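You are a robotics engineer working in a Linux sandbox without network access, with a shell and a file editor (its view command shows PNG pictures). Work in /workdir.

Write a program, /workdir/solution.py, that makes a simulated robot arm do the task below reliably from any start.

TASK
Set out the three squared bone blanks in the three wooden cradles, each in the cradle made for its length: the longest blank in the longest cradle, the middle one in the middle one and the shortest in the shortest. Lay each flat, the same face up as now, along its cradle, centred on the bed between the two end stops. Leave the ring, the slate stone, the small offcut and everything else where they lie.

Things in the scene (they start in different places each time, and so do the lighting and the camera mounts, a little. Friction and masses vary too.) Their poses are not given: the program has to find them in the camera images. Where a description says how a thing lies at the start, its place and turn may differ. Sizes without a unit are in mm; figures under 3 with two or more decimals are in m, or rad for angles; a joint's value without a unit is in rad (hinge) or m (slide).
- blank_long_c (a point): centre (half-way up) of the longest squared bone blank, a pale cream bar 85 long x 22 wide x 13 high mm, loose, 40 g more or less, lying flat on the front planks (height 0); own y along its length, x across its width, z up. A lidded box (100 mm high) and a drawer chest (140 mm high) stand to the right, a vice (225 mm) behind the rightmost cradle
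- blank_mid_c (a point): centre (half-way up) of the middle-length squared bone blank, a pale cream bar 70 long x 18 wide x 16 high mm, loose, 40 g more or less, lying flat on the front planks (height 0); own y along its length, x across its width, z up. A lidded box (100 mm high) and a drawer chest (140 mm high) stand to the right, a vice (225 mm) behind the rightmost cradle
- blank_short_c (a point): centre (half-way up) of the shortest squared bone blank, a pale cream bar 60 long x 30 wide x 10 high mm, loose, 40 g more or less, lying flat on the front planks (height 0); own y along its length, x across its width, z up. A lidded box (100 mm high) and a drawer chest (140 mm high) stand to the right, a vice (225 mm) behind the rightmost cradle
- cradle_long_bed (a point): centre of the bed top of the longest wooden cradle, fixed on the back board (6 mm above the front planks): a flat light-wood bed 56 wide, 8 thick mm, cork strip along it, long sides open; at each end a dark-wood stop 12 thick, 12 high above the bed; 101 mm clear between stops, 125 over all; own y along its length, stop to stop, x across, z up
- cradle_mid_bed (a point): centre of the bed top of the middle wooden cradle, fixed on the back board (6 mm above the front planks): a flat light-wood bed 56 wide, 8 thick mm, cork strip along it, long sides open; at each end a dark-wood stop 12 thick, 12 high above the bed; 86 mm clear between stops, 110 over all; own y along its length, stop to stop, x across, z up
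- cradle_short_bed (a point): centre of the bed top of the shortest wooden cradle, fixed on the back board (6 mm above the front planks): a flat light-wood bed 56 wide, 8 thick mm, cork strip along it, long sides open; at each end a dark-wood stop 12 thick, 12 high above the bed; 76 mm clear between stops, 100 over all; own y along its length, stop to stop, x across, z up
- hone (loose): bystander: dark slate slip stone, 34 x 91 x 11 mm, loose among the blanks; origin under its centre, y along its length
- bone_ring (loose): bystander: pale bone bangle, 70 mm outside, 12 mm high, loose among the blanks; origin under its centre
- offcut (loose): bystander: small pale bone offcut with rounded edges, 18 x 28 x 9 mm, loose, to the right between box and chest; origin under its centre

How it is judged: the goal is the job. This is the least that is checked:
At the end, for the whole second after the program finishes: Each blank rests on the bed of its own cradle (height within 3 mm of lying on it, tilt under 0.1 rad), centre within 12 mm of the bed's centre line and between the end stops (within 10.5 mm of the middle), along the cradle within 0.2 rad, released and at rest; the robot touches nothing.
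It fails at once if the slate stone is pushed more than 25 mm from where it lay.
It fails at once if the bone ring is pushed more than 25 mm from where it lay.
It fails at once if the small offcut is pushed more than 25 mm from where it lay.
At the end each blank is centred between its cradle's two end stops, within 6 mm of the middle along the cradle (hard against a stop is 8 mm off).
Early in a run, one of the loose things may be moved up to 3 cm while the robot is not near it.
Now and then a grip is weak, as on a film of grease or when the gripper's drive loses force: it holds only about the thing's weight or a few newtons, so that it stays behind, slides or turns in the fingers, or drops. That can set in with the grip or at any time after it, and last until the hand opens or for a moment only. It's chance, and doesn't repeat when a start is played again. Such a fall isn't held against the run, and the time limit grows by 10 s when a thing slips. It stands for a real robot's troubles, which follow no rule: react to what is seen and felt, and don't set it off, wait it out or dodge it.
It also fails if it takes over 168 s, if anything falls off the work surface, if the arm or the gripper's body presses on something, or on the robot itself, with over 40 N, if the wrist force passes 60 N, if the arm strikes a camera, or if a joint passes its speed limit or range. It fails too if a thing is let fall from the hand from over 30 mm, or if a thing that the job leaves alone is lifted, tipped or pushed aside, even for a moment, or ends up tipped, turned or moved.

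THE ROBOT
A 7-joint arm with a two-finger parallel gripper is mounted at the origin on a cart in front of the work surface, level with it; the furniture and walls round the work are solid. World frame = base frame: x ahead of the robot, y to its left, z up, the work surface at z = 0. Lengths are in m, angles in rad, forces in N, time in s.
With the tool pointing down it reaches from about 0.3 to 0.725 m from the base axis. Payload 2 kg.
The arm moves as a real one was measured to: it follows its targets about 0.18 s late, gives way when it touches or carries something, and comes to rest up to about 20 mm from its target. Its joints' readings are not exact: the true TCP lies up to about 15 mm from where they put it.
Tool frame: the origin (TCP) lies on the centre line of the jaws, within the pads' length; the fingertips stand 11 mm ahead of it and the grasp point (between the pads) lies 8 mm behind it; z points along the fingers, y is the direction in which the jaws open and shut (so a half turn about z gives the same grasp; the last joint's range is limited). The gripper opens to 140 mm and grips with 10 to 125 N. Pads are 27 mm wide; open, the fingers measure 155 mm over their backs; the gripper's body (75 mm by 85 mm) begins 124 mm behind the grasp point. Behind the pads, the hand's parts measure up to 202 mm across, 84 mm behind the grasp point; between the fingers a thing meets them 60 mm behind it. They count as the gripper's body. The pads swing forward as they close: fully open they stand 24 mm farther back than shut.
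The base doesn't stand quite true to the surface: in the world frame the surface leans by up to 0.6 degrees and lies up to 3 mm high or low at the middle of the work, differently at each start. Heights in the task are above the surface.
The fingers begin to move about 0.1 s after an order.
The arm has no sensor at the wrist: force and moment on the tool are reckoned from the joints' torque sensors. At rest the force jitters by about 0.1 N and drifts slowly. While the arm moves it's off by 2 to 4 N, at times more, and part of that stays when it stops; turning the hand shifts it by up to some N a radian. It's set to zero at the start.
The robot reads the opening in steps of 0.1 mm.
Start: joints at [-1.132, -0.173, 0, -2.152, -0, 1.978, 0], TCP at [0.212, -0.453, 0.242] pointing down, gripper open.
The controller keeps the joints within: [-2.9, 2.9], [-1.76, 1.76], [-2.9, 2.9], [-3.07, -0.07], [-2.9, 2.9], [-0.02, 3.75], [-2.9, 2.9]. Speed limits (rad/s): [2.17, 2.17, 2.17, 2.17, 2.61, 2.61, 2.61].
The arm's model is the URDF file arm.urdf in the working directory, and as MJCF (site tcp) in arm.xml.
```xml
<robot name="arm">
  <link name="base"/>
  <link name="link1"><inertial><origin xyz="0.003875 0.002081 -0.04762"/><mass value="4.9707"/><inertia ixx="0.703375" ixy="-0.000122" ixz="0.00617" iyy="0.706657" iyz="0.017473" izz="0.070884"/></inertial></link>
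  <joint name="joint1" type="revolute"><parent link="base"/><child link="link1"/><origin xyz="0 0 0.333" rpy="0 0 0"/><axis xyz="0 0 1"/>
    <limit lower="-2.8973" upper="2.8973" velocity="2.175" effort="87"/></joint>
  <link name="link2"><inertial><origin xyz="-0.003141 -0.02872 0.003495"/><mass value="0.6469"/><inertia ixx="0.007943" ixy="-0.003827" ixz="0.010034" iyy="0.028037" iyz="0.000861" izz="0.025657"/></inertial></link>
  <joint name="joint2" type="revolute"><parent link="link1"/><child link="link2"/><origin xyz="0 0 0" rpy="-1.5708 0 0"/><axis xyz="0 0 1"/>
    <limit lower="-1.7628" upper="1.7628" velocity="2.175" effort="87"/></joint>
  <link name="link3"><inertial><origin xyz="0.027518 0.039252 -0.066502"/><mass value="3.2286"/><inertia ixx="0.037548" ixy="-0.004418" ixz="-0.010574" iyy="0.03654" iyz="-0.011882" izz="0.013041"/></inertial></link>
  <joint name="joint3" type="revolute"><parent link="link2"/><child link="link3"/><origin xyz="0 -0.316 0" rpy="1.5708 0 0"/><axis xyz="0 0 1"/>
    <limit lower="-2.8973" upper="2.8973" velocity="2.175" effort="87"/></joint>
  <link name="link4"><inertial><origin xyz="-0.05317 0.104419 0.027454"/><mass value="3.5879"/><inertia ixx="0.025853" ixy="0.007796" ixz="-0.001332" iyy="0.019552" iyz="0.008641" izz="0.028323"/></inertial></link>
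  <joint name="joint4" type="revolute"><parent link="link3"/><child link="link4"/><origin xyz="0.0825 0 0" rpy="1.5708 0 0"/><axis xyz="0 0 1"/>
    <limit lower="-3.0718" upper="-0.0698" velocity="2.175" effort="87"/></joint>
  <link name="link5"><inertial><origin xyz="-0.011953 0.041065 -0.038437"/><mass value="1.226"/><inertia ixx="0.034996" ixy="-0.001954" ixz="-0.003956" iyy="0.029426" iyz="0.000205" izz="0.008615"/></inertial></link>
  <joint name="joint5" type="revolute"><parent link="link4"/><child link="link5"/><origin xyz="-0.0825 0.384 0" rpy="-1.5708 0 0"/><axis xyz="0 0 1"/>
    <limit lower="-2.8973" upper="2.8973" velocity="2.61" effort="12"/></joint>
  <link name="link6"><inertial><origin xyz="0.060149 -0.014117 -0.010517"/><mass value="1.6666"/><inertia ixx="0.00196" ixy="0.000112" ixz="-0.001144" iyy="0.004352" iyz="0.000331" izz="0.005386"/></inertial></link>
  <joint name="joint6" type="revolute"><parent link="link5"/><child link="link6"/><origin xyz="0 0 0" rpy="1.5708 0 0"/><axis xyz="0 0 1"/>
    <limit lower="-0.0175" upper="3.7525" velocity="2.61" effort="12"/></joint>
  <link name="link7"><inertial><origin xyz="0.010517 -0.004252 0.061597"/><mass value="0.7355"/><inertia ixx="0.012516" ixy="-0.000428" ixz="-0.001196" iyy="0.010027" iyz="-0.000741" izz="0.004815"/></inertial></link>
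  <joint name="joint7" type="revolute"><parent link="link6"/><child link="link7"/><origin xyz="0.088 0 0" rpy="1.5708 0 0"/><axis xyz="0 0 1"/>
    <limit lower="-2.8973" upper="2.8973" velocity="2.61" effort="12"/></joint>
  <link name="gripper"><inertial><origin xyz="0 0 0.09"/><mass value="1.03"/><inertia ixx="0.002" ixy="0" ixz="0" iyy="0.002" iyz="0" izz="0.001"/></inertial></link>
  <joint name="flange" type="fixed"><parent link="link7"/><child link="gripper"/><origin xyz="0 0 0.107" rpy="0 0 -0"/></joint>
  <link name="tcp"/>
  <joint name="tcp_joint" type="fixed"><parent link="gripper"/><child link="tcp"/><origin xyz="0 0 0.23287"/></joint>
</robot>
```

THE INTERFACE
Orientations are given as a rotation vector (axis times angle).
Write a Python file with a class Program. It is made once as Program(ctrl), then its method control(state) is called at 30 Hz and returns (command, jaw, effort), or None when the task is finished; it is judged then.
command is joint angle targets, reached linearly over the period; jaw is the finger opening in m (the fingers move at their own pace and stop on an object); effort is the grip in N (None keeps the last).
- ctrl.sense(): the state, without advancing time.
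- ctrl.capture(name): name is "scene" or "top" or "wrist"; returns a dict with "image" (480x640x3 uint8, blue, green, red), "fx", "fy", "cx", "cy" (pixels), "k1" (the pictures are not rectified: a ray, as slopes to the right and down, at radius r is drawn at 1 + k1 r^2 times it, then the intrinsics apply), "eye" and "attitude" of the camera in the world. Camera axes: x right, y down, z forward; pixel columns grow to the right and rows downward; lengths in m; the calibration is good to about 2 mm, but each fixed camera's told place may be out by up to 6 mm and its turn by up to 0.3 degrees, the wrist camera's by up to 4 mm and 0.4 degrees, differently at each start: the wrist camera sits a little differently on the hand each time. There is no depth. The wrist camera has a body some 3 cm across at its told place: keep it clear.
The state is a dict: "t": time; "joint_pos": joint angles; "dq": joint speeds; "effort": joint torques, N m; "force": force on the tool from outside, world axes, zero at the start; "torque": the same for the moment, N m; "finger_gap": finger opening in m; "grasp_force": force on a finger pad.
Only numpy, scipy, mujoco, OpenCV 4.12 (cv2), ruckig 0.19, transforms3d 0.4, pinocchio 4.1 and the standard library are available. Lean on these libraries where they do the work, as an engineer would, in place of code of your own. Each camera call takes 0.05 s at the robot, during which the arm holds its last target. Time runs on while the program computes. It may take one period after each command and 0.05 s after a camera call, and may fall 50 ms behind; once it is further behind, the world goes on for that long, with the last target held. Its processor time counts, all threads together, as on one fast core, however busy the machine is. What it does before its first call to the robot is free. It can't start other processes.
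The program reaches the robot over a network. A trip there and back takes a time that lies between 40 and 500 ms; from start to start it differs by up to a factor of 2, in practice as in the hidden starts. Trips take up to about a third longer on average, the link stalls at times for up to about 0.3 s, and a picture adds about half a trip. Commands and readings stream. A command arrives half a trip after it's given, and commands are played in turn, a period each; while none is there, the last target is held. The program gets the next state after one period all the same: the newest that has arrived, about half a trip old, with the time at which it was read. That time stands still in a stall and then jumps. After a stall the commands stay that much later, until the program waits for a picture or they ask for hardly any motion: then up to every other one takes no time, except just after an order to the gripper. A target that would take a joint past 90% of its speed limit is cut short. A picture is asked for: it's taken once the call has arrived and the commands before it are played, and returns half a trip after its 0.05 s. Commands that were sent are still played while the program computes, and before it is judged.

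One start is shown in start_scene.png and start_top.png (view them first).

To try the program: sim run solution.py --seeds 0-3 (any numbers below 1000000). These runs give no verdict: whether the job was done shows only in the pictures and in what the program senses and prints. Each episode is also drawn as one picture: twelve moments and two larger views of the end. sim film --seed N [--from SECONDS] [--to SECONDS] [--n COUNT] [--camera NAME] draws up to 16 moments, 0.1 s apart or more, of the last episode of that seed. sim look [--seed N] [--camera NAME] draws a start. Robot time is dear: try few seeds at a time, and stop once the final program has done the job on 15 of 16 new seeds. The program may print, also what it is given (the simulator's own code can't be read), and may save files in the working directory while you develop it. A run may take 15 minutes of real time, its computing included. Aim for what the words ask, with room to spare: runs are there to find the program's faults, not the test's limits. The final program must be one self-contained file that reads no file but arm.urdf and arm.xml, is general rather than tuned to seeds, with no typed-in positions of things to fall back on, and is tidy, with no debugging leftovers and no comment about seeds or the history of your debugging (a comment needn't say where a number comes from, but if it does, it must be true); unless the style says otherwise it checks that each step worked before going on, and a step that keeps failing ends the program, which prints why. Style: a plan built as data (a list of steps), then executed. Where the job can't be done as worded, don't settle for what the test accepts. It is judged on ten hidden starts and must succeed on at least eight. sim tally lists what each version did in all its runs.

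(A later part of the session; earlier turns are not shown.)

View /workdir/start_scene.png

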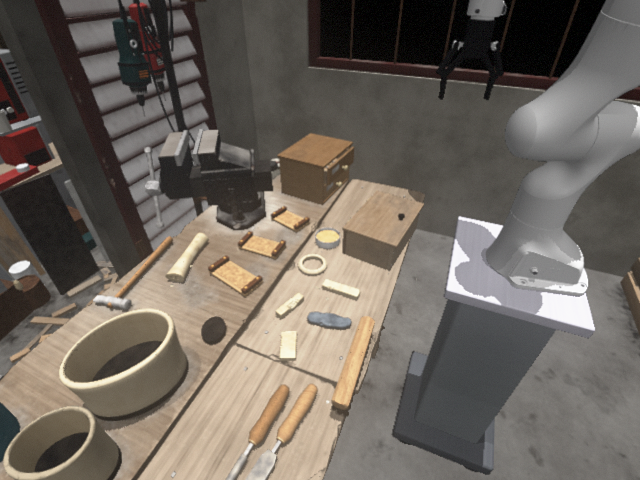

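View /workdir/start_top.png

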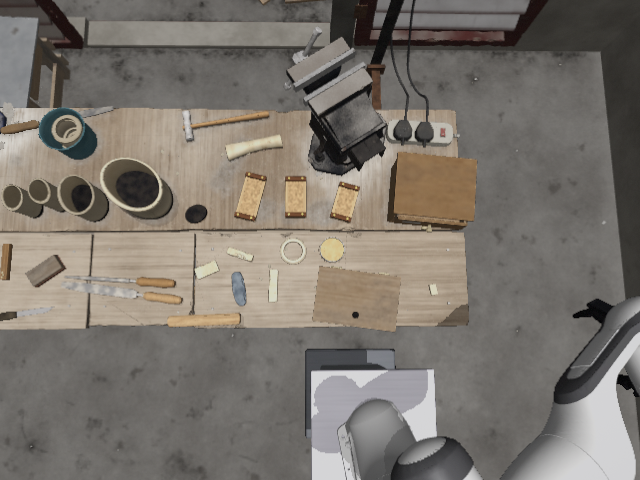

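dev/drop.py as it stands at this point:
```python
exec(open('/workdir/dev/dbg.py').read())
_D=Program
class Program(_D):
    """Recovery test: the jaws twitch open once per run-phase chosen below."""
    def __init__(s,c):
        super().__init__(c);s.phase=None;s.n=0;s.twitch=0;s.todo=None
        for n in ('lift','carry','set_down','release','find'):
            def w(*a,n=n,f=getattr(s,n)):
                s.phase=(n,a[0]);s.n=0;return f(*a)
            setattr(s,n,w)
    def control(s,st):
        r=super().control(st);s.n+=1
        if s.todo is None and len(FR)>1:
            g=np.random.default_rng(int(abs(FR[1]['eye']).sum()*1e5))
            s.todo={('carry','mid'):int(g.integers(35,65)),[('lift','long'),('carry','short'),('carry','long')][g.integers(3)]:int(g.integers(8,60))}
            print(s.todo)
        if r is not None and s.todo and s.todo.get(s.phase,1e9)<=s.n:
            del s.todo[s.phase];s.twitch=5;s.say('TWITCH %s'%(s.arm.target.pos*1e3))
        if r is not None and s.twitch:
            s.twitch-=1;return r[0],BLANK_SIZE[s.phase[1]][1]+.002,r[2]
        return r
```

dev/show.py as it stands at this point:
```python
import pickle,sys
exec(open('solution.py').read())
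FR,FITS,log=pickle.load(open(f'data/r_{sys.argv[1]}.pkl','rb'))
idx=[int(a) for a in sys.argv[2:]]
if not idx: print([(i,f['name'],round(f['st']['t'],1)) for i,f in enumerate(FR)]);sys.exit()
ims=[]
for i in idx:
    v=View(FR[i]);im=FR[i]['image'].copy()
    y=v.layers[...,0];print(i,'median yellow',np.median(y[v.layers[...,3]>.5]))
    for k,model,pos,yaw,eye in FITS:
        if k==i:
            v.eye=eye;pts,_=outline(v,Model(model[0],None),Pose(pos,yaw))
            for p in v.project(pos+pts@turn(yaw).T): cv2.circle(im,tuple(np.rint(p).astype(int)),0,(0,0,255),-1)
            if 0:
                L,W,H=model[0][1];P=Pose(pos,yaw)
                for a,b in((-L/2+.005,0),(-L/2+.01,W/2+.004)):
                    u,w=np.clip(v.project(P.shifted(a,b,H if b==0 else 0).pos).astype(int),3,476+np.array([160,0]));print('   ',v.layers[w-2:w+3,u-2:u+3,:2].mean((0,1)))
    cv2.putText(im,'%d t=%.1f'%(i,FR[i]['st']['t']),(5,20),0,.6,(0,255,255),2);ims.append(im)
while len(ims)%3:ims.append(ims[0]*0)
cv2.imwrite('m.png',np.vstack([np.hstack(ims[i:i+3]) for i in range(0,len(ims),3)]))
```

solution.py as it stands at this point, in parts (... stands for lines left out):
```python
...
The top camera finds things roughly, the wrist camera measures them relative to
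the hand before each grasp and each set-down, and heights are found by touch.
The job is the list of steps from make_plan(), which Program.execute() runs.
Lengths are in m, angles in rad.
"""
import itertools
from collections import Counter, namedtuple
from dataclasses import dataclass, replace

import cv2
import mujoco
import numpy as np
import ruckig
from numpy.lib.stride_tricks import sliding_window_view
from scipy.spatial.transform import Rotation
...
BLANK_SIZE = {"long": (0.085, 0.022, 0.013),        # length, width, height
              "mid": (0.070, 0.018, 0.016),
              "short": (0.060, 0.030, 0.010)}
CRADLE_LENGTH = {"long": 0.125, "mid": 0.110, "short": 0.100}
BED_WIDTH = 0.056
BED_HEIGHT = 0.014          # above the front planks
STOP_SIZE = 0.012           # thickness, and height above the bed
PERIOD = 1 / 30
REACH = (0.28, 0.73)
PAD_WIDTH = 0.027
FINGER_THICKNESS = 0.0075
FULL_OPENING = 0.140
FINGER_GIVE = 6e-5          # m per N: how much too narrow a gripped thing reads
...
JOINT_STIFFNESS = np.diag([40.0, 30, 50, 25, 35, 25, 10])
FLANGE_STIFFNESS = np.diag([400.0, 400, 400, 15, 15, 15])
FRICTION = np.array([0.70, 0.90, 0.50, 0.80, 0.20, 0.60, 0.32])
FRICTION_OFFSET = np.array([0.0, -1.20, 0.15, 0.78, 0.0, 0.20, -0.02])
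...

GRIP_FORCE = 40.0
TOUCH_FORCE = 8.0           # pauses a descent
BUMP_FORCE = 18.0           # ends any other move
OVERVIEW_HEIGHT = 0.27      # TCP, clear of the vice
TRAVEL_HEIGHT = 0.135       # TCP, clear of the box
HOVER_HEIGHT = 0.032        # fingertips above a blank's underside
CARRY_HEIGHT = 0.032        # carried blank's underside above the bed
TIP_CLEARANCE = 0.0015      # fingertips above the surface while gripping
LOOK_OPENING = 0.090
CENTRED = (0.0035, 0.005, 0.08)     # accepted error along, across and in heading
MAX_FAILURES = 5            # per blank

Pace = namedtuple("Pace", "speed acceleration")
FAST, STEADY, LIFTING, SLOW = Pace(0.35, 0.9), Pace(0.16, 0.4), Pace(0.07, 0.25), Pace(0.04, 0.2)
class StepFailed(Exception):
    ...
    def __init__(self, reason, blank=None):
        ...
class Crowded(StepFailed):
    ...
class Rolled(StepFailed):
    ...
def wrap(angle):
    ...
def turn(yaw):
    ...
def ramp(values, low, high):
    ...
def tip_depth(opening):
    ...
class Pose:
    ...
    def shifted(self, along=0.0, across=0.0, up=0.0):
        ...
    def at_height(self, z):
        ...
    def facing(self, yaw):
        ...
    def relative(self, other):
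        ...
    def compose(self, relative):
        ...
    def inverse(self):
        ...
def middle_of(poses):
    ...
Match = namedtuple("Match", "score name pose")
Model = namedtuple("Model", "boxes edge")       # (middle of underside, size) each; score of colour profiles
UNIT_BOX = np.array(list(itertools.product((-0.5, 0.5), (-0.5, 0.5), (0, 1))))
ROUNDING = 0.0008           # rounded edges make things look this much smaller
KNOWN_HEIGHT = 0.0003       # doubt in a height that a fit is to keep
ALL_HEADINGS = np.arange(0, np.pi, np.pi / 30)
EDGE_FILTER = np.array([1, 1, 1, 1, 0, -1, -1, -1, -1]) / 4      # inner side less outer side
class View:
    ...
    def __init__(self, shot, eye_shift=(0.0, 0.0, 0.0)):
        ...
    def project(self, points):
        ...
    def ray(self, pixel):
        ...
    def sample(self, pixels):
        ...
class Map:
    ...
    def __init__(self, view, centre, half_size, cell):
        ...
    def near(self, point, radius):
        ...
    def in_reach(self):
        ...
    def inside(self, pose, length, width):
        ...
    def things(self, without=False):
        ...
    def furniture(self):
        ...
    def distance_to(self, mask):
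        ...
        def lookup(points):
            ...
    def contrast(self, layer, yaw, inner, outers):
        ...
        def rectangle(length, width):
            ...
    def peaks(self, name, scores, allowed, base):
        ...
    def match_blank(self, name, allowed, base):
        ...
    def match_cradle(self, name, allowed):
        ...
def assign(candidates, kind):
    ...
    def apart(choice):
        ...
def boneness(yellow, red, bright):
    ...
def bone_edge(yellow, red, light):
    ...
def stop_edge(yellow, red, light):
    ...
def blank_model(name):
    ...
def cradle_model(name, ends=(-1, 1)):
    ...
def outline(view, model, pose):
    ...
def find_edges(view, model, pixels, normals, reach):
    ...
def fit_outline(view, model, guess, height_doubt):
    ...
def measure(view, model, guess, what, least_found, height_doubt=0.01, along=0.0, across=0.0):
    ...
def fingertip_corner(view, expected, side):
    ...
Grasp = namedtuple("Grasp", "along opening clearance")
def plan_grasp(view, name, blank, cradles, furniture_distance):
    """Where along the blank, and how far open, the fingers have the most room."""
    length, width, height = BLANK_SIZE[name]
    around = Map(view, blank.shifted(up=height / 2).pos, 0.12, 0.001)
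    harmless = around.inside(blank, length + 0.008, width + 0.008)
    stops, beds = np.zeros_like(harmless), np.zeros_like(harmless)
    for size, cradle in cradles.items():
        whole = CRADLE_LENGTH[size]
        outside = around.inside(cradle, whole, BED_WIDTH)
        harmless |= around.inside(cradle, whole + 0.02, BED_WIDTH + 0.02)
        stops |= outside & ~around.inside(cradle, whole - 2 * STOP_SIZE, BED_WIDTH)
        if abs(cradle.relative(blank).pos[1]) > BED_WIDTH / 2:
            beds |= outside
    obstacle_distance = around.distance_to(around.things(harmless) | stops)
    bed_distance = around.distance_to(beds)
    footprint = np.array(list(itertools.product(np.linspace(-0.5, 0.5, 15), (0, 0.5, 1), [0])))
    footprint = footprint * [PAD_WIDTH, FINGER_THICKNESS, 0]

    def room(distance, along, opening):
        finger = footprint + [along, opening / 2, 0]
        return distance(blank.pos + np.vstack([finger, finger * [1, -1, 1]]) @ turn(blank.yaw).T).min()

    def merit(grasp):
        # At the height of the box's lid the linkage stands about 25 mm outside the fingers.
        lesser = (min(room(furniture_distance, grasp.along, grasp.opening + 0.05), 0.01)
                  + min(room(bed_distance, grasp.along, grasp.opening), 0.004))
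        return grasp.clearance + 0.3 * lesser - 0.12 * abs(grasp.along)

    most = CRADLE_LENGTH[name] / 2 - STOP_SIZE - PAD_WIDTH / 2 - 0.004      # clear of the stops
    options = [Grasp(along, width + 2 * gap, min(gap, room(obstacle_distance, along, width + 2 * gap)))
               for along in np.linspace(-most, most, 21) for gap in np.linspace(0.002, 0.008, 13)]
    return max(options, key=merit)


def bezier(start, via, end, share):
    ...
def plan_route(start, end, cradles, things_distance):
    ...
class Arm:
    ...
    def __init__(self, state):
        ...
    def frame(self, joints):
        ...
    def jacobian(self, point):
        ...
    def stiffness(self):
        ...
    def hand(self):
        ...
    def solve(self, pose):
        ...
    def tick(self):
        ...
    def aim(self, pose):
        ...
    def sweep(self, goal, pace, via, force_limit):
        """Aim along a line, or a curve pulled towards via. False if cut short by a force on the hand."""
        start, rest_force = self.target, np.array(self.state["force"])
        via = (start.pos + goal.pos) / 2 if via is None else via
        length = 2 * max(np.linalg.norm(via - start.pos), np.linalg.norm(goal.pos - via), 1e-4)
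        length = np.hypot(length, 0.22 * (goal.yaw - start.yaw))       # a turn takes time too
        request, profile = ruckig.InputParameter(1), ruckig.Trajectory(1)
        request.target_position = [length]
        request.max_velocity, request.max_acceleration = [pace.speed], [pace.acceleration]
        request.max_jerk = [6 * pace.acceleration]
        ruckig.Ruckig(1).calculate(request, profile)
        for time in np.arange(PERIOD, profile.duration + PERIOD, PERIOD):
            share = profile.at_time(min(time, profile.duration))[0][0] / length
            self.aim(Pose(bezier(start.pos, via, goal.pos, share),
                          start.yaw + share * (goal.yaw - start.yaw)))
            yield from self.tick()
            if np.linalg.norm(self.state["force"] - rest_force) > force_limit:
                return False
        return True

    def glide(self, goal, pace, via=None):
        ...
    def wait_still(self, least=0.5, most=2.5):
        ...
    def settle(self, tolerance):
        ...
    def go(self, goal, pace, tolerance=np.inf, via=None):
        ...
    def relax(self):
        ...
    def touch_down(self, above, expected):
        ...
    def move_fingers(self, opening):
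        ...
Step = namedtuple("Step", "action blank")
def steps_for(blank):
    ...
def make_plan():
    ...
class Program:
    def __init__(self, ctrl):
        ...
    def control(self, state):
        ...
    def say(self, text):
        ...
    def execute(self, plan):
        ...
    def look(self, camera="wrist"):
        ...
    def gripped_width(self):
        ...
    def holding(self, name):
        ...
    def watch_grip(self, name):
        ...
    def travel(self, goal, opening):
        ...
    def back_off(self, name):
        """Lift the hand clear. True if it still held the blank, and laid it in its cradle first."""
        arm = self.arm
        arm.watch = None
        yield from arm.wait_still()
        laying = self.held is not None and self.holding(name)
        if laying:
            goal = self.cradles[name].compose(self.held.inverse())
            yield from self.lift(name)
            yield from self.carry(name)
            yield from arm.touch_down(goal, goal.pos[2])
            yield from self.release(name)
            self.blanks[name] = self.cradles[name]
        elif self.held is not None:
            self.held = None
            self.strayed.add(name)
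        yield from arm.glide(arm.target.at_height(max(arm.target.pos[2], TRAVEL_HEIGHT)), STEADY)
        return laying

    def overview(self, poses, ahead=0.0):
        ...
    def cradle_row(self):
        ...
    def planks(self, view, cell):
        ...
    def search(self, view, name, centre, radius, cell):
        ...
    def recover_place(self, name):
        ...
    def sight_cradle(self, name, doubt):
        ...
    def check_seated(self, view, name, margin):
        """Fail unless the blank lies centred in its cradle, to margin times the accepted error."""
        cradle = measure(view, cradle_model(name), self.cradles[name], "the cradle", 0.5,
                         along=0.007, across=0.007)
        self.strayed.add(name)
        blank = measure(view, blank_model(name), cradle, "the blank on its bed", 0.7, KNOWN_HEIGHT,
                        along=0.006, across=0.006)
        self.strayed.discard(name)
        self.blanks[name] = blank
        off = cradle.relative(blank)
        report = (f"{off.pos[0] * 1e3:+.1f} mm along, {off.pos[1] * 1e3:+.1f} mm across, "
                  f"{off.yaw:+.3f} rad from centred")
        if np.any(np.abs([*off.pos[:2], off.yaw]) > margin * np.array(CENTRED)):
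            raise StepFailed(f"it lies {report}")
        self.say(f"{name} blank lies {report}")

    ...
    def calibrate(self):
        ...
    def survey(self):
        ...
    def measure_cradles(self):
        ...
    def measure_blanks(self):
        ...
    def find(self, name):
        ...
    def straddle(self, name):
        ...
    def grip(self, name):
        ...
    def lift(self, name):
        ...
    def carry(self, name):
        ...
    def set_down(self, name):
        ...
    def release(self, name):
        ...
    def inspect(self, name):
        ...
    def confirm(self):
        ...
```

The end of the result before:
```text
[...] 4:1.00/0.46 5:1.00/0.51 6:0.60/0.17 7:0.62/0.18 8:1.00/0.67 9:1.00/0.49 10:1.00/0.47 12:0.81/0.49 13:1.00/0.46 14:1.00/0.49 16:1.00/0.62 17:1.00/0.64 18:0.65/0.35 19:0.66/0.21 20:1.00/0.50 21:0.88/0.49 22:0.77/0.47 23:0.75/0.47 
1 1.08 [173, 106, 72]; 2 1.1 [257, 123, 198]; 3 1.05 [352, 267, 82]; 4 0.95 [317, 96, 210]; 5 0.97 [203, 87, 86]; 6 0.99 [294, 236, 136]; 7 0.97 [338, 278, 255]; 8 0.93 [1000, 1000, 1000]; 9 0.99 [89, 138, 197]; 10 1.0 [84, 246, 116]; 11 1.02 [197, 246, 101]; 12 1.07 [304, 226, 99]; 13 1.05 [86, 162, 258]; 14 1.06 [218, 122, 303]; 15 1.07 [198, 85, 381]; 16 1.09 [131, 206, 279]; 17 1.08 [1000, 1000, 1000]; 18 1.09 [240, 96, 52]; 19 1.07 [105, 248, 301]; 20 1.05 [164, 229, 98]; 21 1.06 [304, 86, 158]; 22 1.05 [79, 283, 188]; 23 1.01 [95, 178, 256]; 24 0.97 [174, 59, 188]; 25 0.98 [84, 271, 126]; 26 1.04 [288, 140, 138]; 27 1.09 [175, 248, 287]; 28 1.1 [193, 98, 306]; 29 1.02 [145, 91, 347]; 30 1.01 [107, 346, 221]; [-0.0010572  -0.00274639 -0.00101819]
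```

```bash
cd /workdir; sed -i 's/"the blank on its bed", 0.7/"the blank on its bed", 0.8/' solution.py; sim run dev/drop.py --seeds 33-35 > o.txt; grep -v -e settle -e 'fit ' -e ' > ' o.txt
```

```text
seed 33: ran (106.85 s, 3.62 s of it while the program computed)
  peaks (forces smoothed over 0.04 s; joint_speed as a share of its limit): {'wrist_N': 15.78, 'joint_speed': 0.49}
  printed:
    {('carry', 'mid'): 42, ('carry', 'short'): 43}
            grasp [-9.9 38.   8. ]
            touch -0.7 vs expected; miss [ 0.4 -0.8  6.3] F [-2.9 -4.9  7.2]
            touch -1.7 vs expected; miss [0.5 0.1 5.3] F [-1.9 -0.4  5.8]
      34.9 s  long blank lies +0.5 mm along, -0.6 mm across, +0.008 rad from centred
            grasp [ 0. 34.  8.]
            touch 1.1 vs expected; miss [ 0.2 -0.6  8.1] F [-0.4 -4.3  6.3]
      49.7 s  TWITCH [471.6 281.5  64.7]
      50.3 s  carry mid failed: it slipped out of the fingers
            grasp [ 0. 34.  8.]
            touch 7.3 vs expected; miss [ 0.3 -0.3 14.3] F [-2.4 -2.3  9.8]
      66.8 s  grip mid failed: it has rolled on to its side
            grasp [-0. 46.  8.]
            touch 0.7 vs expected; miss [ 0.6 -0.6  7.7] F [-2.3  0.   6.7]
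      82.7 s  TWITCH [581.5 385.5  62.5]
      83.3 s  carry short failed: it slipped out of the fingers
            grasp [-0. 40.  5.]
            touch 18.8 vs expected; miss [ 0.1 -1.  25.8] F [-0.3  0.2 10.3]
      95.3 s  straddle short failed: a finger came down on top of something
            grasp [-0. 40.  5.]
            touch 18.6 vs expected; miss [ 0.  -0.8 25.5] F [-1.2 -1.  13.7]
     103.8 s  straddle short failed: a finger came down on top of something
     105.3 s  stopping: cannot back off, the hand ran into something
    eye shift [0.  3.7 1.4] file 177563
seed 34: ran (132.3 s, 3.78 s of it while the program computed)
  peaks (forces smoothed over 0.04 s; joint_speed as a share of its limit): {'wrist_N': 13.08, 'joint_speed': 0.55}
  printed:
    {('carry', 'mid'): 58, ('lift', 'long'): 59}
            grasp [ 0. 38.  8.]
            touch -1.1 vs expected; miss [-0.1 -1.3  5.9] F [-3.9 -0.6  3.6]
      26.4 s  TWITCH [398.2 453.3  62.2]
      27.2 s  carry long failed: it slipped out of the fingers
            grasp [ 0. 38.  8.]
            touch -0.8 vs expected; miss [-0.3  0.2  6.2] F [-3.5 -3.6  5.9]
            touch -0.3 vs expected; miss [ 0.1 -0.2  6.7] F [-0.6  1.1  3. ]
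      61.7 s  long blank lies +0.4 mm along, -0.3 mm across, +0.006 rad from centred
            grasp [ 0. 34.  8.]
            touch 0.5 vs expected; miss [-0.5 -0.6  7.5] F [-3.2 -2.6  5.7]
      80.1 s  TWITCH [477.6 273.9  63.3]
      80.8 s  carry mid failed: it slipped out of the fingers
            grasp [ 0. 34.  8.]
            touch 4.2 vs expected; miss [-0.7  0.1 11.2] F [-3.4 -1.   8.7]
      99.0 s  grip mid failed: it has rolled on to its side
            grasp [-0. 46.  8.]
            touch 0.5 vs expected; miss [ 0.3 -0.3  7.5] F [-5.   0.5  6.3]
            touch -2.2 vs expected; miss [0.3 0.2 4.8] F [-0.5 -0.8  2.3]
     130.5 s  short blank lies +0.4 mm along, +0.0 mm across, +0.005 rad from centred
     130.5 s  not done: cannot turn the right face up again on: mid
    eye shift [ 1.2 -2.4  0.6] file 176021
seed 35: ran (141.02 s, 4.41 s of it while the program computed)
  peaks (forces smoothed over 0.04 s; joint_speed as a share of its limit): {'wrist_N': 12.02, 'joint_speed': 0.48}
  printed:
    {('carry', 'mid'): 46, ('carry', 'short'): 59}
            grasp [ 0. 38.  8.]
            touch -0.4 vs expected; miss [ 0.2 -0.3  6.6] F [-3.6 -1.8  6.9]
            touch -6.2 vs expected; miss [0.2 0.3 6.8] F [-5.7 -0.4  4.3]
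      39.2 s  long blank lies +0.3 mm along, -0.4 mm across, +0.002 rad from centred
            grasp [ 7.7 34.   8. ]
            touch 1.1 vs expected; miss [ 0.1 -0.   8.1] F [-3.3  0.6  4.8]
      55.7 s  TWITCH [462.1 234.4  68.7]
      56.5 s  carry mid failed: it slipped out of the fingers
            grasp [ 0. 34.  8.]
            touch 0.3 vs expected; miss [ 0.1 -0.2  7.3] F [-4.1 -0.7  3.7]
            touch -2.6 vs expected; miss [0.4 0.1 4.4] F [-2.   1.8  2.7]
      88.0 s  mid blank lies +0.8 mm along, -0.6 mm across, +0.001 rad from centred
            grasp [-0. 46.  8.]
            touch 0.6 vs expected; miss [ 0.9 -1.3  7.6] F [-0.2 -2.7  9.1]
     105.6 s  TWITCH [564.9 355.6  64.7]
     106.3 s  carry short failed: it slipped out of the fingers
            grasp [ 6.1 46.   8. ]
            touch 0.5 vs expected; miss [ 0.5 -0.6  7.5] F [-0.8 -0.8  7.8]
            touch 1.2 vs expected; miss [ 0.6 -0.3  8.2] F [ 0.6 -2.7  6.6]
     136.2 s  short blank lies +0.2 mm along, -0.4 mm across, -0.009 rad from centred
     139.0 s  long blank lies +0.3 mm along, -0.5 mm across, -0.006 rad from centred
     139.0 s  mid blank lies +0.8 mm along, -0.8 mm across, +0.007 rad from centred
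     139.0 s  short blank lies +0.3 mm along, -1.2 mm across, -0.005 rad from centred
     139.0 s  done: each blank lies centred in its cradle
    eye shift [-0.5 -1.8 -2.4] file 176311
seed 33 drawn, picture: /workdir/pics/film_18_33.png
seed 34 drawn, picture: /workdir/pics/film_18_34.png
seed 35 drawn, picture: /workdir/pics/film_18_35.png
3 run
```

```bash
cd /workdir; sim film --seed 34 --from 80.1 --to 81.2 --n 12 --camera wrist; python dev/show.py 177563;  python dev/show.py 177563 11 12 13 16 17 18 >/dev/null
```

View /workdir/m.png

View /workdir/pics/part_0_34.png

```text
picture: /workdir/pics/part_2_34.png
[(0, 'wrist', 0.3), (1, 'top', 0.8), (2, 'wrist', 6.0), (3, 'wrist', 8.9), (4, 'wrist', 11.6), (5, 'wrist', 14.6), (6, 'wrist', 26.7), (7, 'wrist', 31.1), (8, 'wrist', 34.9), (9, 'wrist', 37.7), (10, 'wrist', 40.5), (11, 'wrist', 54.5), (12, 'wrist', 56.9), (13, 'wrist', 59.8), (14, 'wrist', 70.8), (15, 'wrist', 73.6), (16, 'wrist', 87.5), (17, 'wrist', 89.7), (18, 'wrist', 92.5), (19, 'wrist', 98.4), (20, 'wrist', 101.0)]
```

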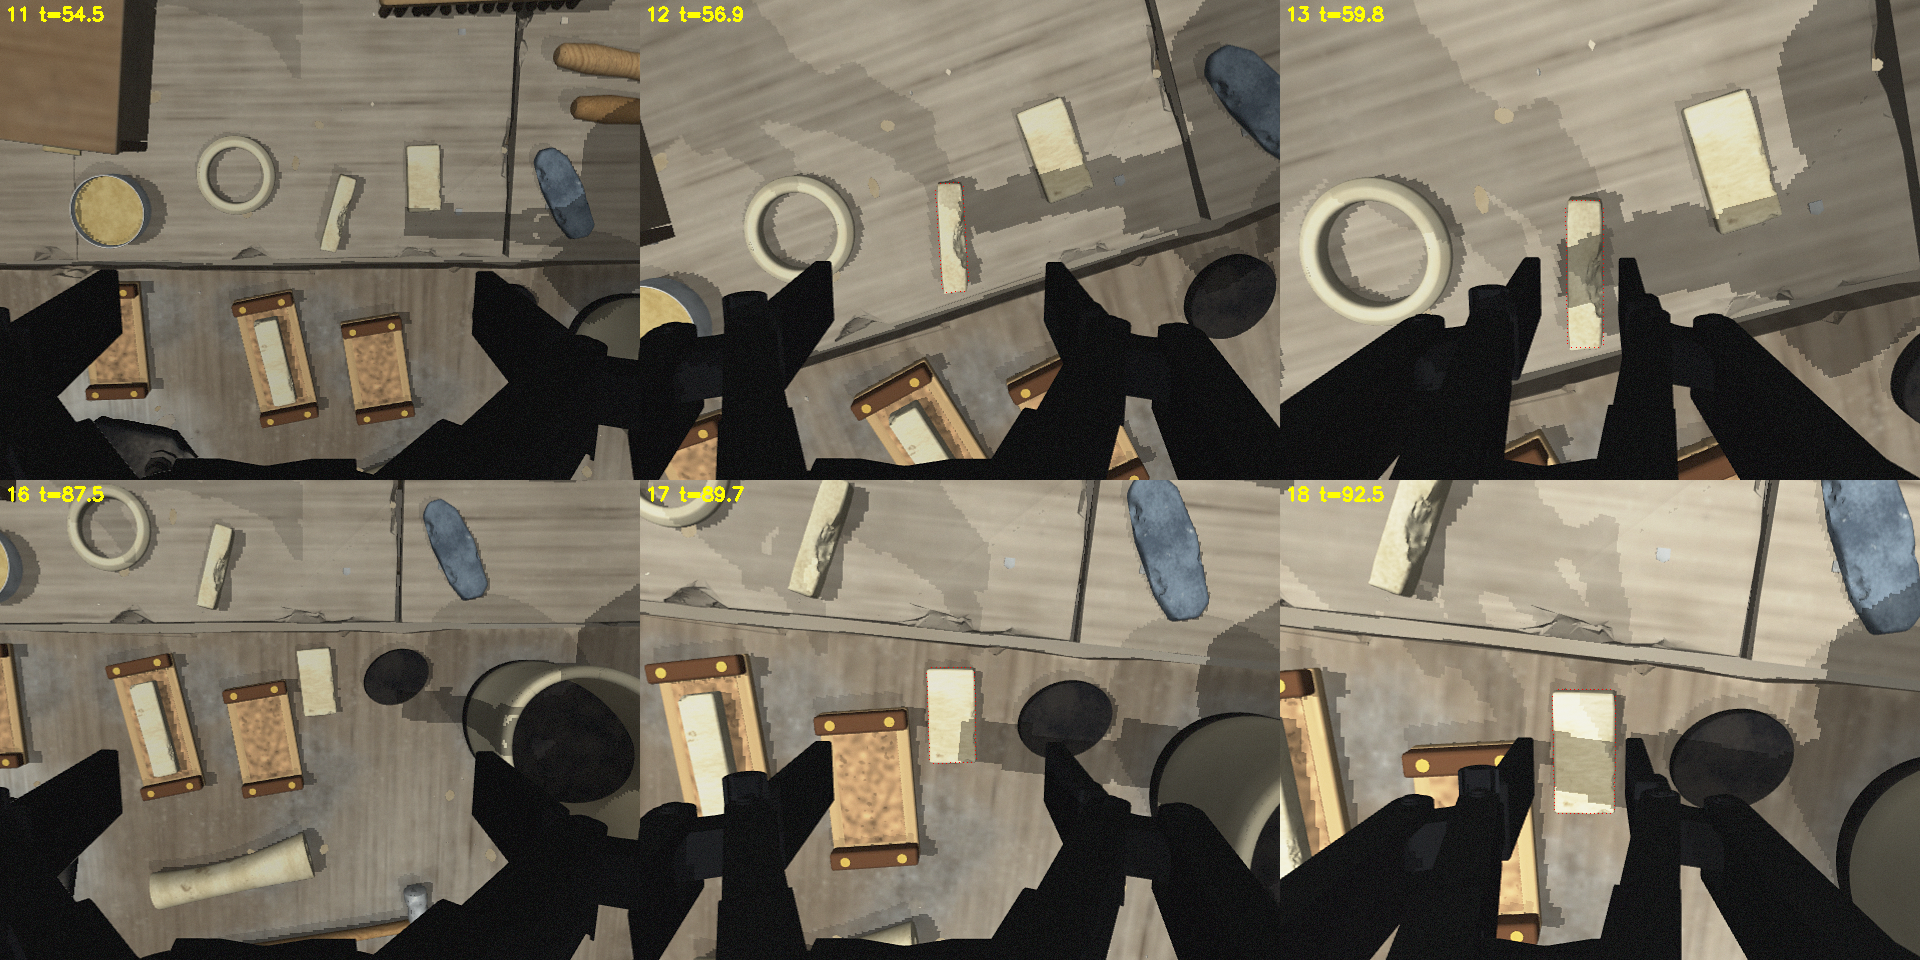

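```text
The path /workdir/pics/part_0_34.png does not exist. Please provide a valid path.
```

View /workdir/pics/part_2_34.png

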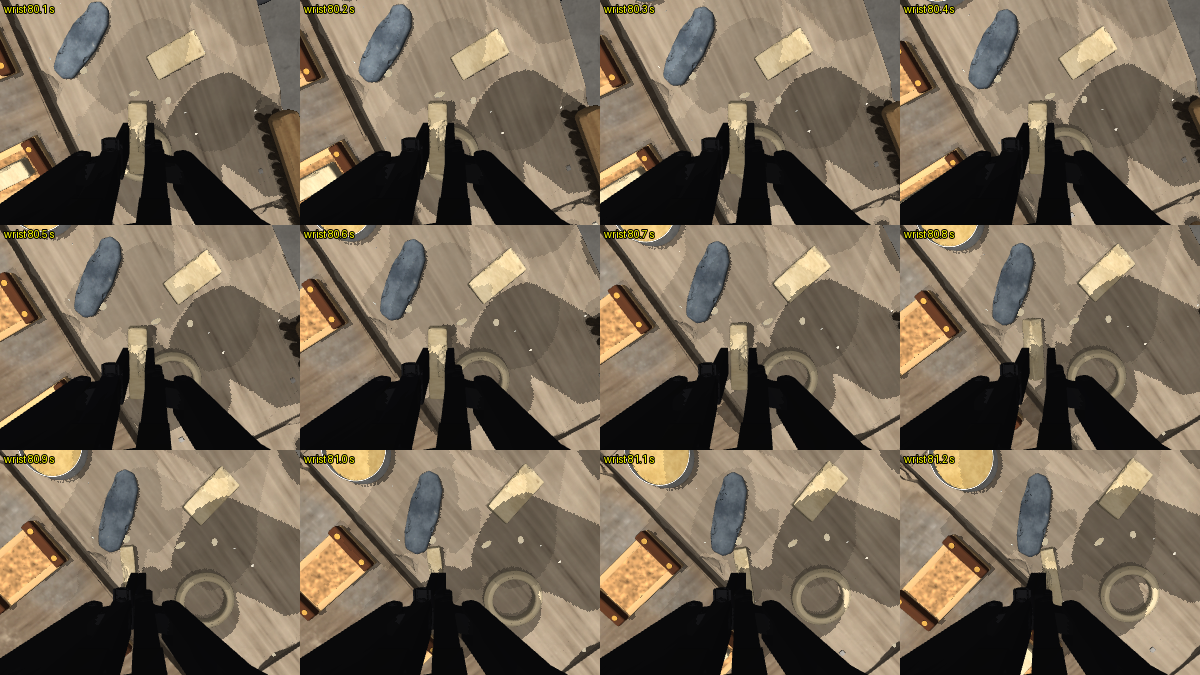

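```bash
cd /workdir; cat > dev/dropsim.py <<'E'
import mujoco,numpy as np
m=mujoco.MjModel.from_xml_string('''<mujoco><option timestep="0.002" cone="elliptic" impratio="10"/><default><geom solref="0.005 1" friction="0.7"/></default><worldbody><geom type="plane" size="1 1 1"/><body><freejoint/><geom type="box" size=".035 .009 .008" mass=".04"/></body></worldbody></mujoco>''')
d=mujoco.MjData(m);g=np.random.default_rng(0)
for spin in (1,4):
  for h in (.046,.035,.025):
    row=[]
    for v in (0,.05,.1,.16,.22):
        n=0
        for i in range(60):
            mujoco.mj_resetData(m,d);m.geom_friction[:,0]=g.uniform(.4,1);d.qpos[2]=h+.008;d.qvel[1]=v;d.qvel[3:5]=g.normal(0,spin,2)*[1,.3]
            mujoco.mj_step(m,d,300);n+=d.xmat[1][8]<.7
        row.append(round(n/60,2))
    print('spin',spin,'h',h,[float(x) for x in row])
E
python dev/dropsim.py
```

```text
spin 1 h 0.046 [0.0, 0.02, 0.02, 0.0, 0.02]
spin 1 h 0.035 [0.0, 0.0, 0.0, 0.02, 0.0]
spin 1 h 0.025 [0.0, 0.0, 0.0, 0.0, 0.0]
spin 4 h 0.046 [0.05, 0.05, 0.02, 0.03, 0.05]
spin 4 h 0.035 [0.0, 0.0, 0.0, 0.0, 0.05]
spin 4 h 0.025 [0.0, 0.0, 0.0, 0.0, 0.0]
```

```bash
cd /workdir; python - <<'E'
exec(open('dev/ed.py').read())
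rep("CARRY_HEIGHT = 0.032 ","CARRY_HEIGHT = 0.028 ")
rep('''        outside = around.inside(cradle, whole, BED_WIDTH)
''','''        outside = around.inside(cradle, whole + 0.012, BED_WIDTH + 0.012)     # its pose is a little in doubt
''')
rep("around.inside(cradle, whole - 2 * STOP_SIZE, BED_WIDTH)","around.inside(cradle, whole - 2 * STOP_SIZE - 0.012, np.inf)")
rep('''            if np.linalg.norm(self.state["force"] - rest_force) > force_limit:
''','''            force = self.state["force"]
            if min(np.linalg.norm(force - rest_force), np.linalg.norm(force)) > force_limit:
''')
save()
E
python -m pyflakes solution.py 2>/dev/null; sim run solution.py --seeds 200-203
```

```text
seed 200: ran (100.11 s, 3.48 s of it while the program computed)
  peaks (forces smoothed over 0.04 s; joint_speed as a share of its limit): {'wrist_N': 11.57, 'joint_speed': 0.48}
  printed:
      37.2 s  long blank lies +0.6 mm along, -0.6 mm across, +0.000 rad from centred
      51.0 s  the fingers closed to 18.0 mm with 5 N: gripping the mid blank again
      66.9 s  mid blank lies +0.7 mm along, -0.7 mm across, +0.006 rad from centred
      95.5 s  short blank lies -0.2 mm along, -0.3 mm across, +0.005 rad from centred
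      98.2 s  long blank lies +0.6 mm along, -0.3 mm across, -0.007 rad from centred
      98.2 s  mid blank lies +0.6 mm along, -0.8 mm across, +0.009 rad from centred
      98.2 s  short blank lies -0.2 mm along, -0.4 mm across, +0.005 rad from centred
      98.2 s  done: each blank lies centred in its cradle
seed 201: ran (96.19 s, 3.36 s of it while the program computed)
  peaks (forces smoothed over 0.04 s; joint_speed as a share of its limit): {'wrist_N': 10.65, 'joint_speed': 0.61}
  printed:
      37.2 s  long blank lies +1.2 mm along, +0.4 mm across, -0.004 rad from centred
      62.5 s  mid blank lies +0.9 mm along, -0.5 mm across, -0.008 rad from centred
      91.5 s  short blank lies +0.7 mm along, -0.1 mm across, -0.012 rad from centred
      94.5 s  long blank lies +1.0 mm along, +0.3 mm across, -0.000 rad from centred
      94.5 s  mid blank lies +1.0 mm along, -0.7 mm across, -0.011 rad from centred
      94.5 s  short blank lies +0.6 mm along, -0.2 mm across, -0.025 rad from centred
      94.5 s  done: each blank lies centred in its cradle
seed 202: ran (94.44 s, 3.53 s of it while the program computed)
  peaks (forces smoothed over 0.04 s; joint_speed as a share of its limit): {'wrist_N': 12.45, 'joint_speed': 0.58}
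  printed:
      35.3 s  long blank lies +0.5 mm along, -0.4 mm across, -0.000 rad from centred
      63.3 s  mid blank lies +0.6 mm along, -0.4 mm across, +0.005 rad from centred
      89.6 s  short blank lies +0.6 mm along, +0.0 mm across, +0.003 rad from centred
      92.7 s  long blank lies +0.4 mm along, -0.3 mm across, -0.000 rad from centred
      92.7 s  mid blank lies +0.7 mm along, -0.6 mm across, +0.006 rad from centred
      92.7 s  short blank lies +0.6 mm along, -0.3 mm across, +0.001 rad from centred
      92.7 s  done: each blank lies centred in its cradle
seed 203: ran (127.9 s, 3.88 s of it while the program computed)
  peaks (forces smoothed over 0.04 s; joint_speed as a share of its limit): {'wrist_N': 10.72, 'joint_speed': 0.45}
  printed:
      24.0 s  the fingers closed to 22.0 mm with 2 N: gripping the long blank again
      25.8 s  lift long failed: the hand ran into something
      39.3 s  inspect long failed: it lies +3.0 mm along, -6.3 mm across, -0.008 rad from centred
      63.9 s  long blank lies +0.5 mm along, -0.6 mm across, -0.004 rad from centred
      93.6 s  mid blank lies +0.1 mm along, -0.2 mm across, -0.001 rad from centred
     123.1 s  short blank lies +0.2 mm along, -1.5 mm across, +0.000 rad from centred
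     126.1 s  long blank lies +0.3 mm along, -1.0 mm across, -0.003 rad from centred
     126.1 s  mid blank lies +0.4 mm along, -1.2 mm across, -0.005 rad from centred
     126.1 s  short blank lies +0.2 mm along, -1.5 mm across, +0.005 rad from centred
     126.1 s  done: each blank lies centred in its cradle
seed 200 drawn, picture: /workdir/pics/film_22_200.png
seed 201 drawn, picture: /workdir/pics/film_22_201.png
seed 202 drawn, picture: /workdir/pics/film_22_202.png
seed 203 drawn, picture: /workdir/pics/film_22_203.png
4 run
```

```bash
cd /workdir; sim film --seed 203 --from 22 --to 28 --n 12 --camera wrist; python - <<'E'
import pickle,numpy as np,glob
np.set_printoptions(precision=1,suppress=True)
for f in sorted(glob.glob('data/r_*.pkl')):
    log=pickle.load(open(f,'rb'))[2]
    F=np.array([l[0]['force'] for l in log]);z=np.array([l[3][2] for l in log]);t=np.array([l[0]['t'] for l in log])
    n=np.linalg.norm(F,axis=1);air=z>0.045;i=np.argmax(n*air)
    print(f,'in air: max %.1f at %.1f, p99 %.1f, median %.1f'%(n[i],t[i],np.percentile(n[air],99),np.median(n[air])),n[i-3:i+4],'overall %.1f'%n.max())
E
```

```text
picture: /workdir/pics/part_3_203.png
data/r_172621.pkl in air: max 6.4 at 53.9, p99 5.8, median 3.2 [5.3 6.  6.2 6.4 6.3 6.1 6.1] overall 25.9
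data/r_173987.pkl in air: max 5.2 at 8.3, p99 4.5, median 2.4 [2.9 0.8 2.  5.2 1.7 3.4 4.1] overall 26.3
data/r_174255.pkl in air: max 6.2 at 27.4, p99 4.9, median 2.8 [2.7 3.2 4.8 6.2 5.8 2.7 3.8] overall 30.6
data/r_174263.pkl in air: max 5.4 at 3.0, p99 4.6, median 2.2 [4.  3.4 5.  5.4 2.5 2.7 3.5] overall 34.3
data/r_175414.pkl in air: max 5.2 at 129.2, p99 4.1, median 1.8 [3.1 3.7 1.8 5.2 3.3 2.4 1.8] overall 29.9
data/r_176021.pkl in air: max 5.5 at 129.0, p99 4.3, median 2.0 [4.  3.8 4.3 5.5 2.4 2.6 2.8] overall 29.1
data/r_176311.pkl in air: max 5.0 at 137.1, p99 4.0, median 2.0 [2.1 2.8 2.  5.  4.  1.8 4.4] overall 31.8
data/r_177563.pkl in air: max 6.3 at 81.8, p99 4.9, median 2.5 [5.3 5.8 5.3 6.3 4.3 3.7 4.4] overall 35.2
data/r_179508.pkl in air: max 8.7 at 39.1, p99 6.3, median 3.0 [5.4 7.  7.8 8.7 7.4 5.5 6.7] overall 37.9
```

View /workdir/pics/part_3_203.png

```bash
cd /workdir; python - <<'E'
import pickle,numpy as np,glob
np.set_printoptions(precision=1,suppress=True)
for f in ['data/r_179508.pkl','data/r_173987.pkl','data/r_176311.pkl']:
    log=pickle.load(open(f,'rb'))[2]
    F=np.array([l[0]['force'] for l in log]);n=np.linalg.norm(F,axis=1)
    print(f)
    for i in np.where(n>14)[0]:
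        s=log[i][0];print('  %.2f'%s['t'],F[i],'gap %.1f grip %.0f z %.1f'%(s['finger_gap']*1e3,s['grasp_force'],log[i][3][2]*1e3))
E
```

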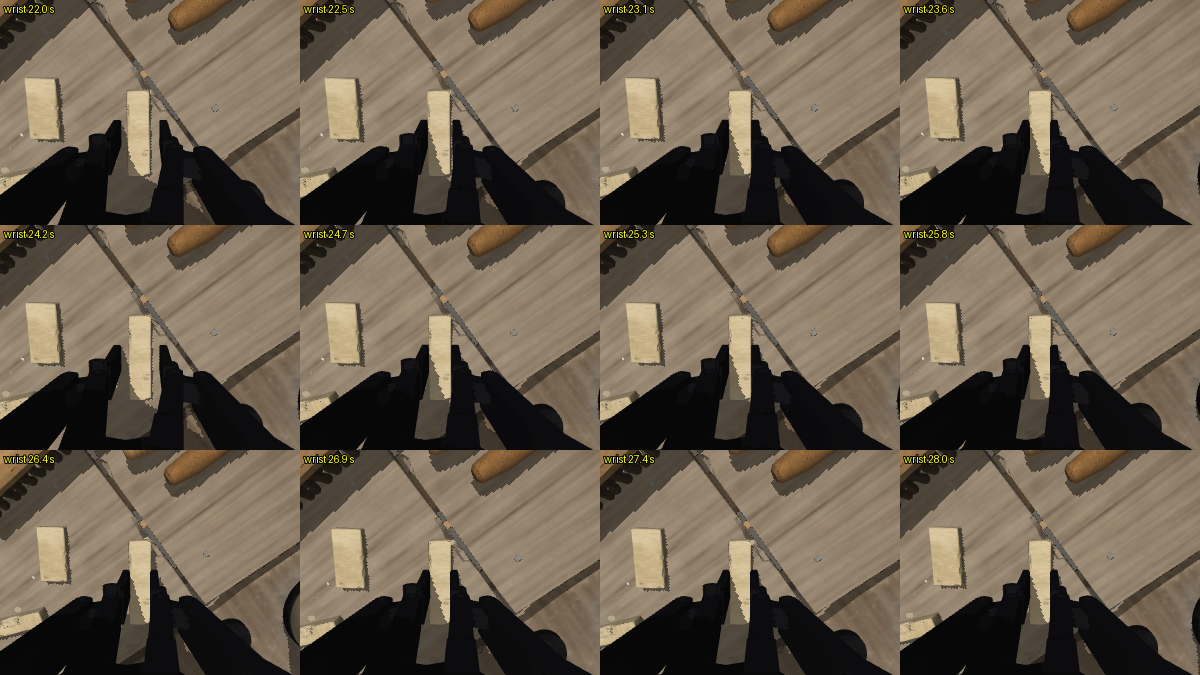

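```text
data/r_179508.pkl
  56.20 [-6.1 -2.1 13.6] gap 15.7 grip 43 z 34.4
  69.93 [-9.5 -4.1 36.5] gap 46.1 grip 20 z 13.3
  73.04 [-8.  -2.6 31.1] gap 28.2 grip 27 z 16.1
data/r_173987.pkl
  18.51 [-6.9 -0.7 25.3] gap 38.0 grip 14 z 12.3
  21.50 [-6.2 -0.6 25.6] gap 20.3 grip 28 z 14.7
  60.43 [-7.2 -0.2 25.3] gap 15.7 grip 44 z 30.9
  74.99 [-5.8 -2.3 19.5] gap 46.1 grip 13 z 12.1
data/r_176311.pkl
  70.17 [-7.5  0.6 30.9] gap 34.1 grip 19 z 16.3
  73.55 [-3.5  0.4 26.3] gap 16.4 grip 29 z 18.4
  82.99 [-5.  -0.  22.9] gap 15.7 grip 45 z 33.5
  120.26 [-4.7  0.2 14.9] gap 45.9 grip 9 z 31.7
```

```bash
cd /workdir; python - <<'E'
exec(open('dev/ed.py').read())
rep('''        start, rest_force = self.target, np.array(self.state["force"])
''','''        start, rest_force = self.target, np.array(self.state["force"])
        pressed = set()         # times of the latest run of high readings; a lone one is only a jolt
''')
rep('''            if min(np.linalg.norm(force - rest_force), np.linalg.norm(force)) > force_limit:
                return False
''','''            high = min(np.linalg.norm(force - rest_force), np.linalg.norm(force)) > force_limit
            pressed = pressed | {self.state["t"]} if high else set()
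            if len(pressed) > 1:
                return False
''')
rep('''            yield from self.carry(name)
            yield from arm.touch_down(goal, goal.pos[2])
''','''            yield from self.carry(name)
            with suppress(StepFailed):
                goal = self.sight_cradle(name, 0.010)
            yield from arm.go(goal.shifted(up=STOP_SIZE + 0.006), SLOW)
            yield from arm.touch_down(goal, goal.pos[2])
''')
rep("from dataclasses import","from contextlib import suppress\nfrom dataclasses import")
save()
E
sim run solution.py --seeds 300-303
```

```text
seed 300: ran (101.24 s, 3.68 s of it while the program computed)
  peaks (forces smoothed over 0.04 s; joint_speed as a share of its limit): {'wrist_N': 11.69, 'joint_speed': 0.59}
  printed:
      37.8 s  long blank lies +2.4 mm along, -0.7 mm across, -0.009 rad from centred
      66.6 s  mid blank lies +0.6 mm along, -0.2 mm across, +0.001 rad from centred
      96.3 s  short blank lies +0.2 mm along, +0.3 mm across, +0.007 rad from centred
      99.4 s  long blank lies +2.4 mm along, -0.8 mm across, -0.010 rad from centred
      99.4 s  mid blank lies +0.6 mm along, -0.8 mm across, +0.005 rad from centred
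      99.4 s  short blank lies +0.2 mm along, +0.9 mm across, -0.004 rad from centred
      99.4 s  done: each blank lies centred in its cradle
seed 301: ran (107.07 s, 3.51 s of it while the program computed)
  peaks (forces smoothed over 0.04 s; joint_speed as a share of its limit): {'wrist_N': 12.06, 'joint_speed': 0.47}
  printed:
      40.6 s  long blank lies +1.0 mm along, -1.3 mm across, -0.007 rad from centred
      72.2 s  mid blank lies +1.8 mm along, -2.6 mm across, -0.004 rad from centred
     102.0 s  short blank lies +0.7 mm along, -0.8 mm across, -0.010 rad from centred
     105.2 s  long blank lies +0.4 mm along, -0.8 mm across, -0.012 rad from centred
     105.2 s  mid blank lies +1.6 mm along, -3.7 mm across, -0.008 rad from centred
     105.2 s  short blank lies +0.3 mm along, -0.9 mm across, -0.012 rad from centred
     105.2 s  done: each blank lies centred in its cradle
seed 302: ran (96.77 s, 3.6 s of it while the program computed)
  peaks (forces smoothed over 0.04 s; joint_speed as a share of its limit): {'wrist_N': 11.28, 'joint_speed': 0.58}
  printed:
      36.1 s  long blank lies +1.6 mm along, -0.2 mm across, -0.004 rad from centred
      63.5 s  mid blank lies +0.7 mm along, -0.3 mm across, -0.001 rad from centred
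      91.8 s  short blank lies +1.1 mm along, -0.3 mm across, -0.010 rad from centred
      95.0 s  long blank lies +1.1 mm along, -3.1 mm across, -0.000 rad from centred
      95.0 s  mid blank lies +0.2 mm along, -0.2 mm across, +0.007 rad from centred
      95.0 s  short blank lies +0.9 mm along, -0.6 mm across, -0.025 rad from centred
      95.0 s  done: each blank lies centred in its cradle
seed 303: ran (92.82 s, 3.66 s of it while the program computed)
  peaks (forces smoothed over 0.04 s; joint_speed as a share of its limit): {'wrist_N': 10.78, 'joint_speed': 0.61}
  printed:
      36.3 s  long blank lies +0.7 mm along, -0.5 mm across, -0.002 rad from centred
      62.3 s  mid blank lies +0.3 mm along, -0.1 mm across, -0.002 rad from centred
      88.5 s  short blank lies +1.7 mm along, -0.3 mm across, -0.012 rad from centred
      91.1 s  long blank lies +0.7 mm along, -0.3 mm across, -0.001 rad from centred
      91.1 s  mid blank lies +0.3 mm along, -0.4 mm across, +0.000 rad from centred
      91.1 s  short blank lies +1.6 mm along, -0.4 mm across, -0.016 rad from centred
      91.1 s  done: each blank lies centred in its cradle
seed 300 drawn, picture: /workdir/pics/film_26_300.png
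seed 301 drawn, picture: /workdir/pics/film_26_301.png
seed 302 drawn, picture: /workdir/pics/film_26_302.png
seed 303 drawn, picture: /workdir/pics/film_26_303.png
4 run
```

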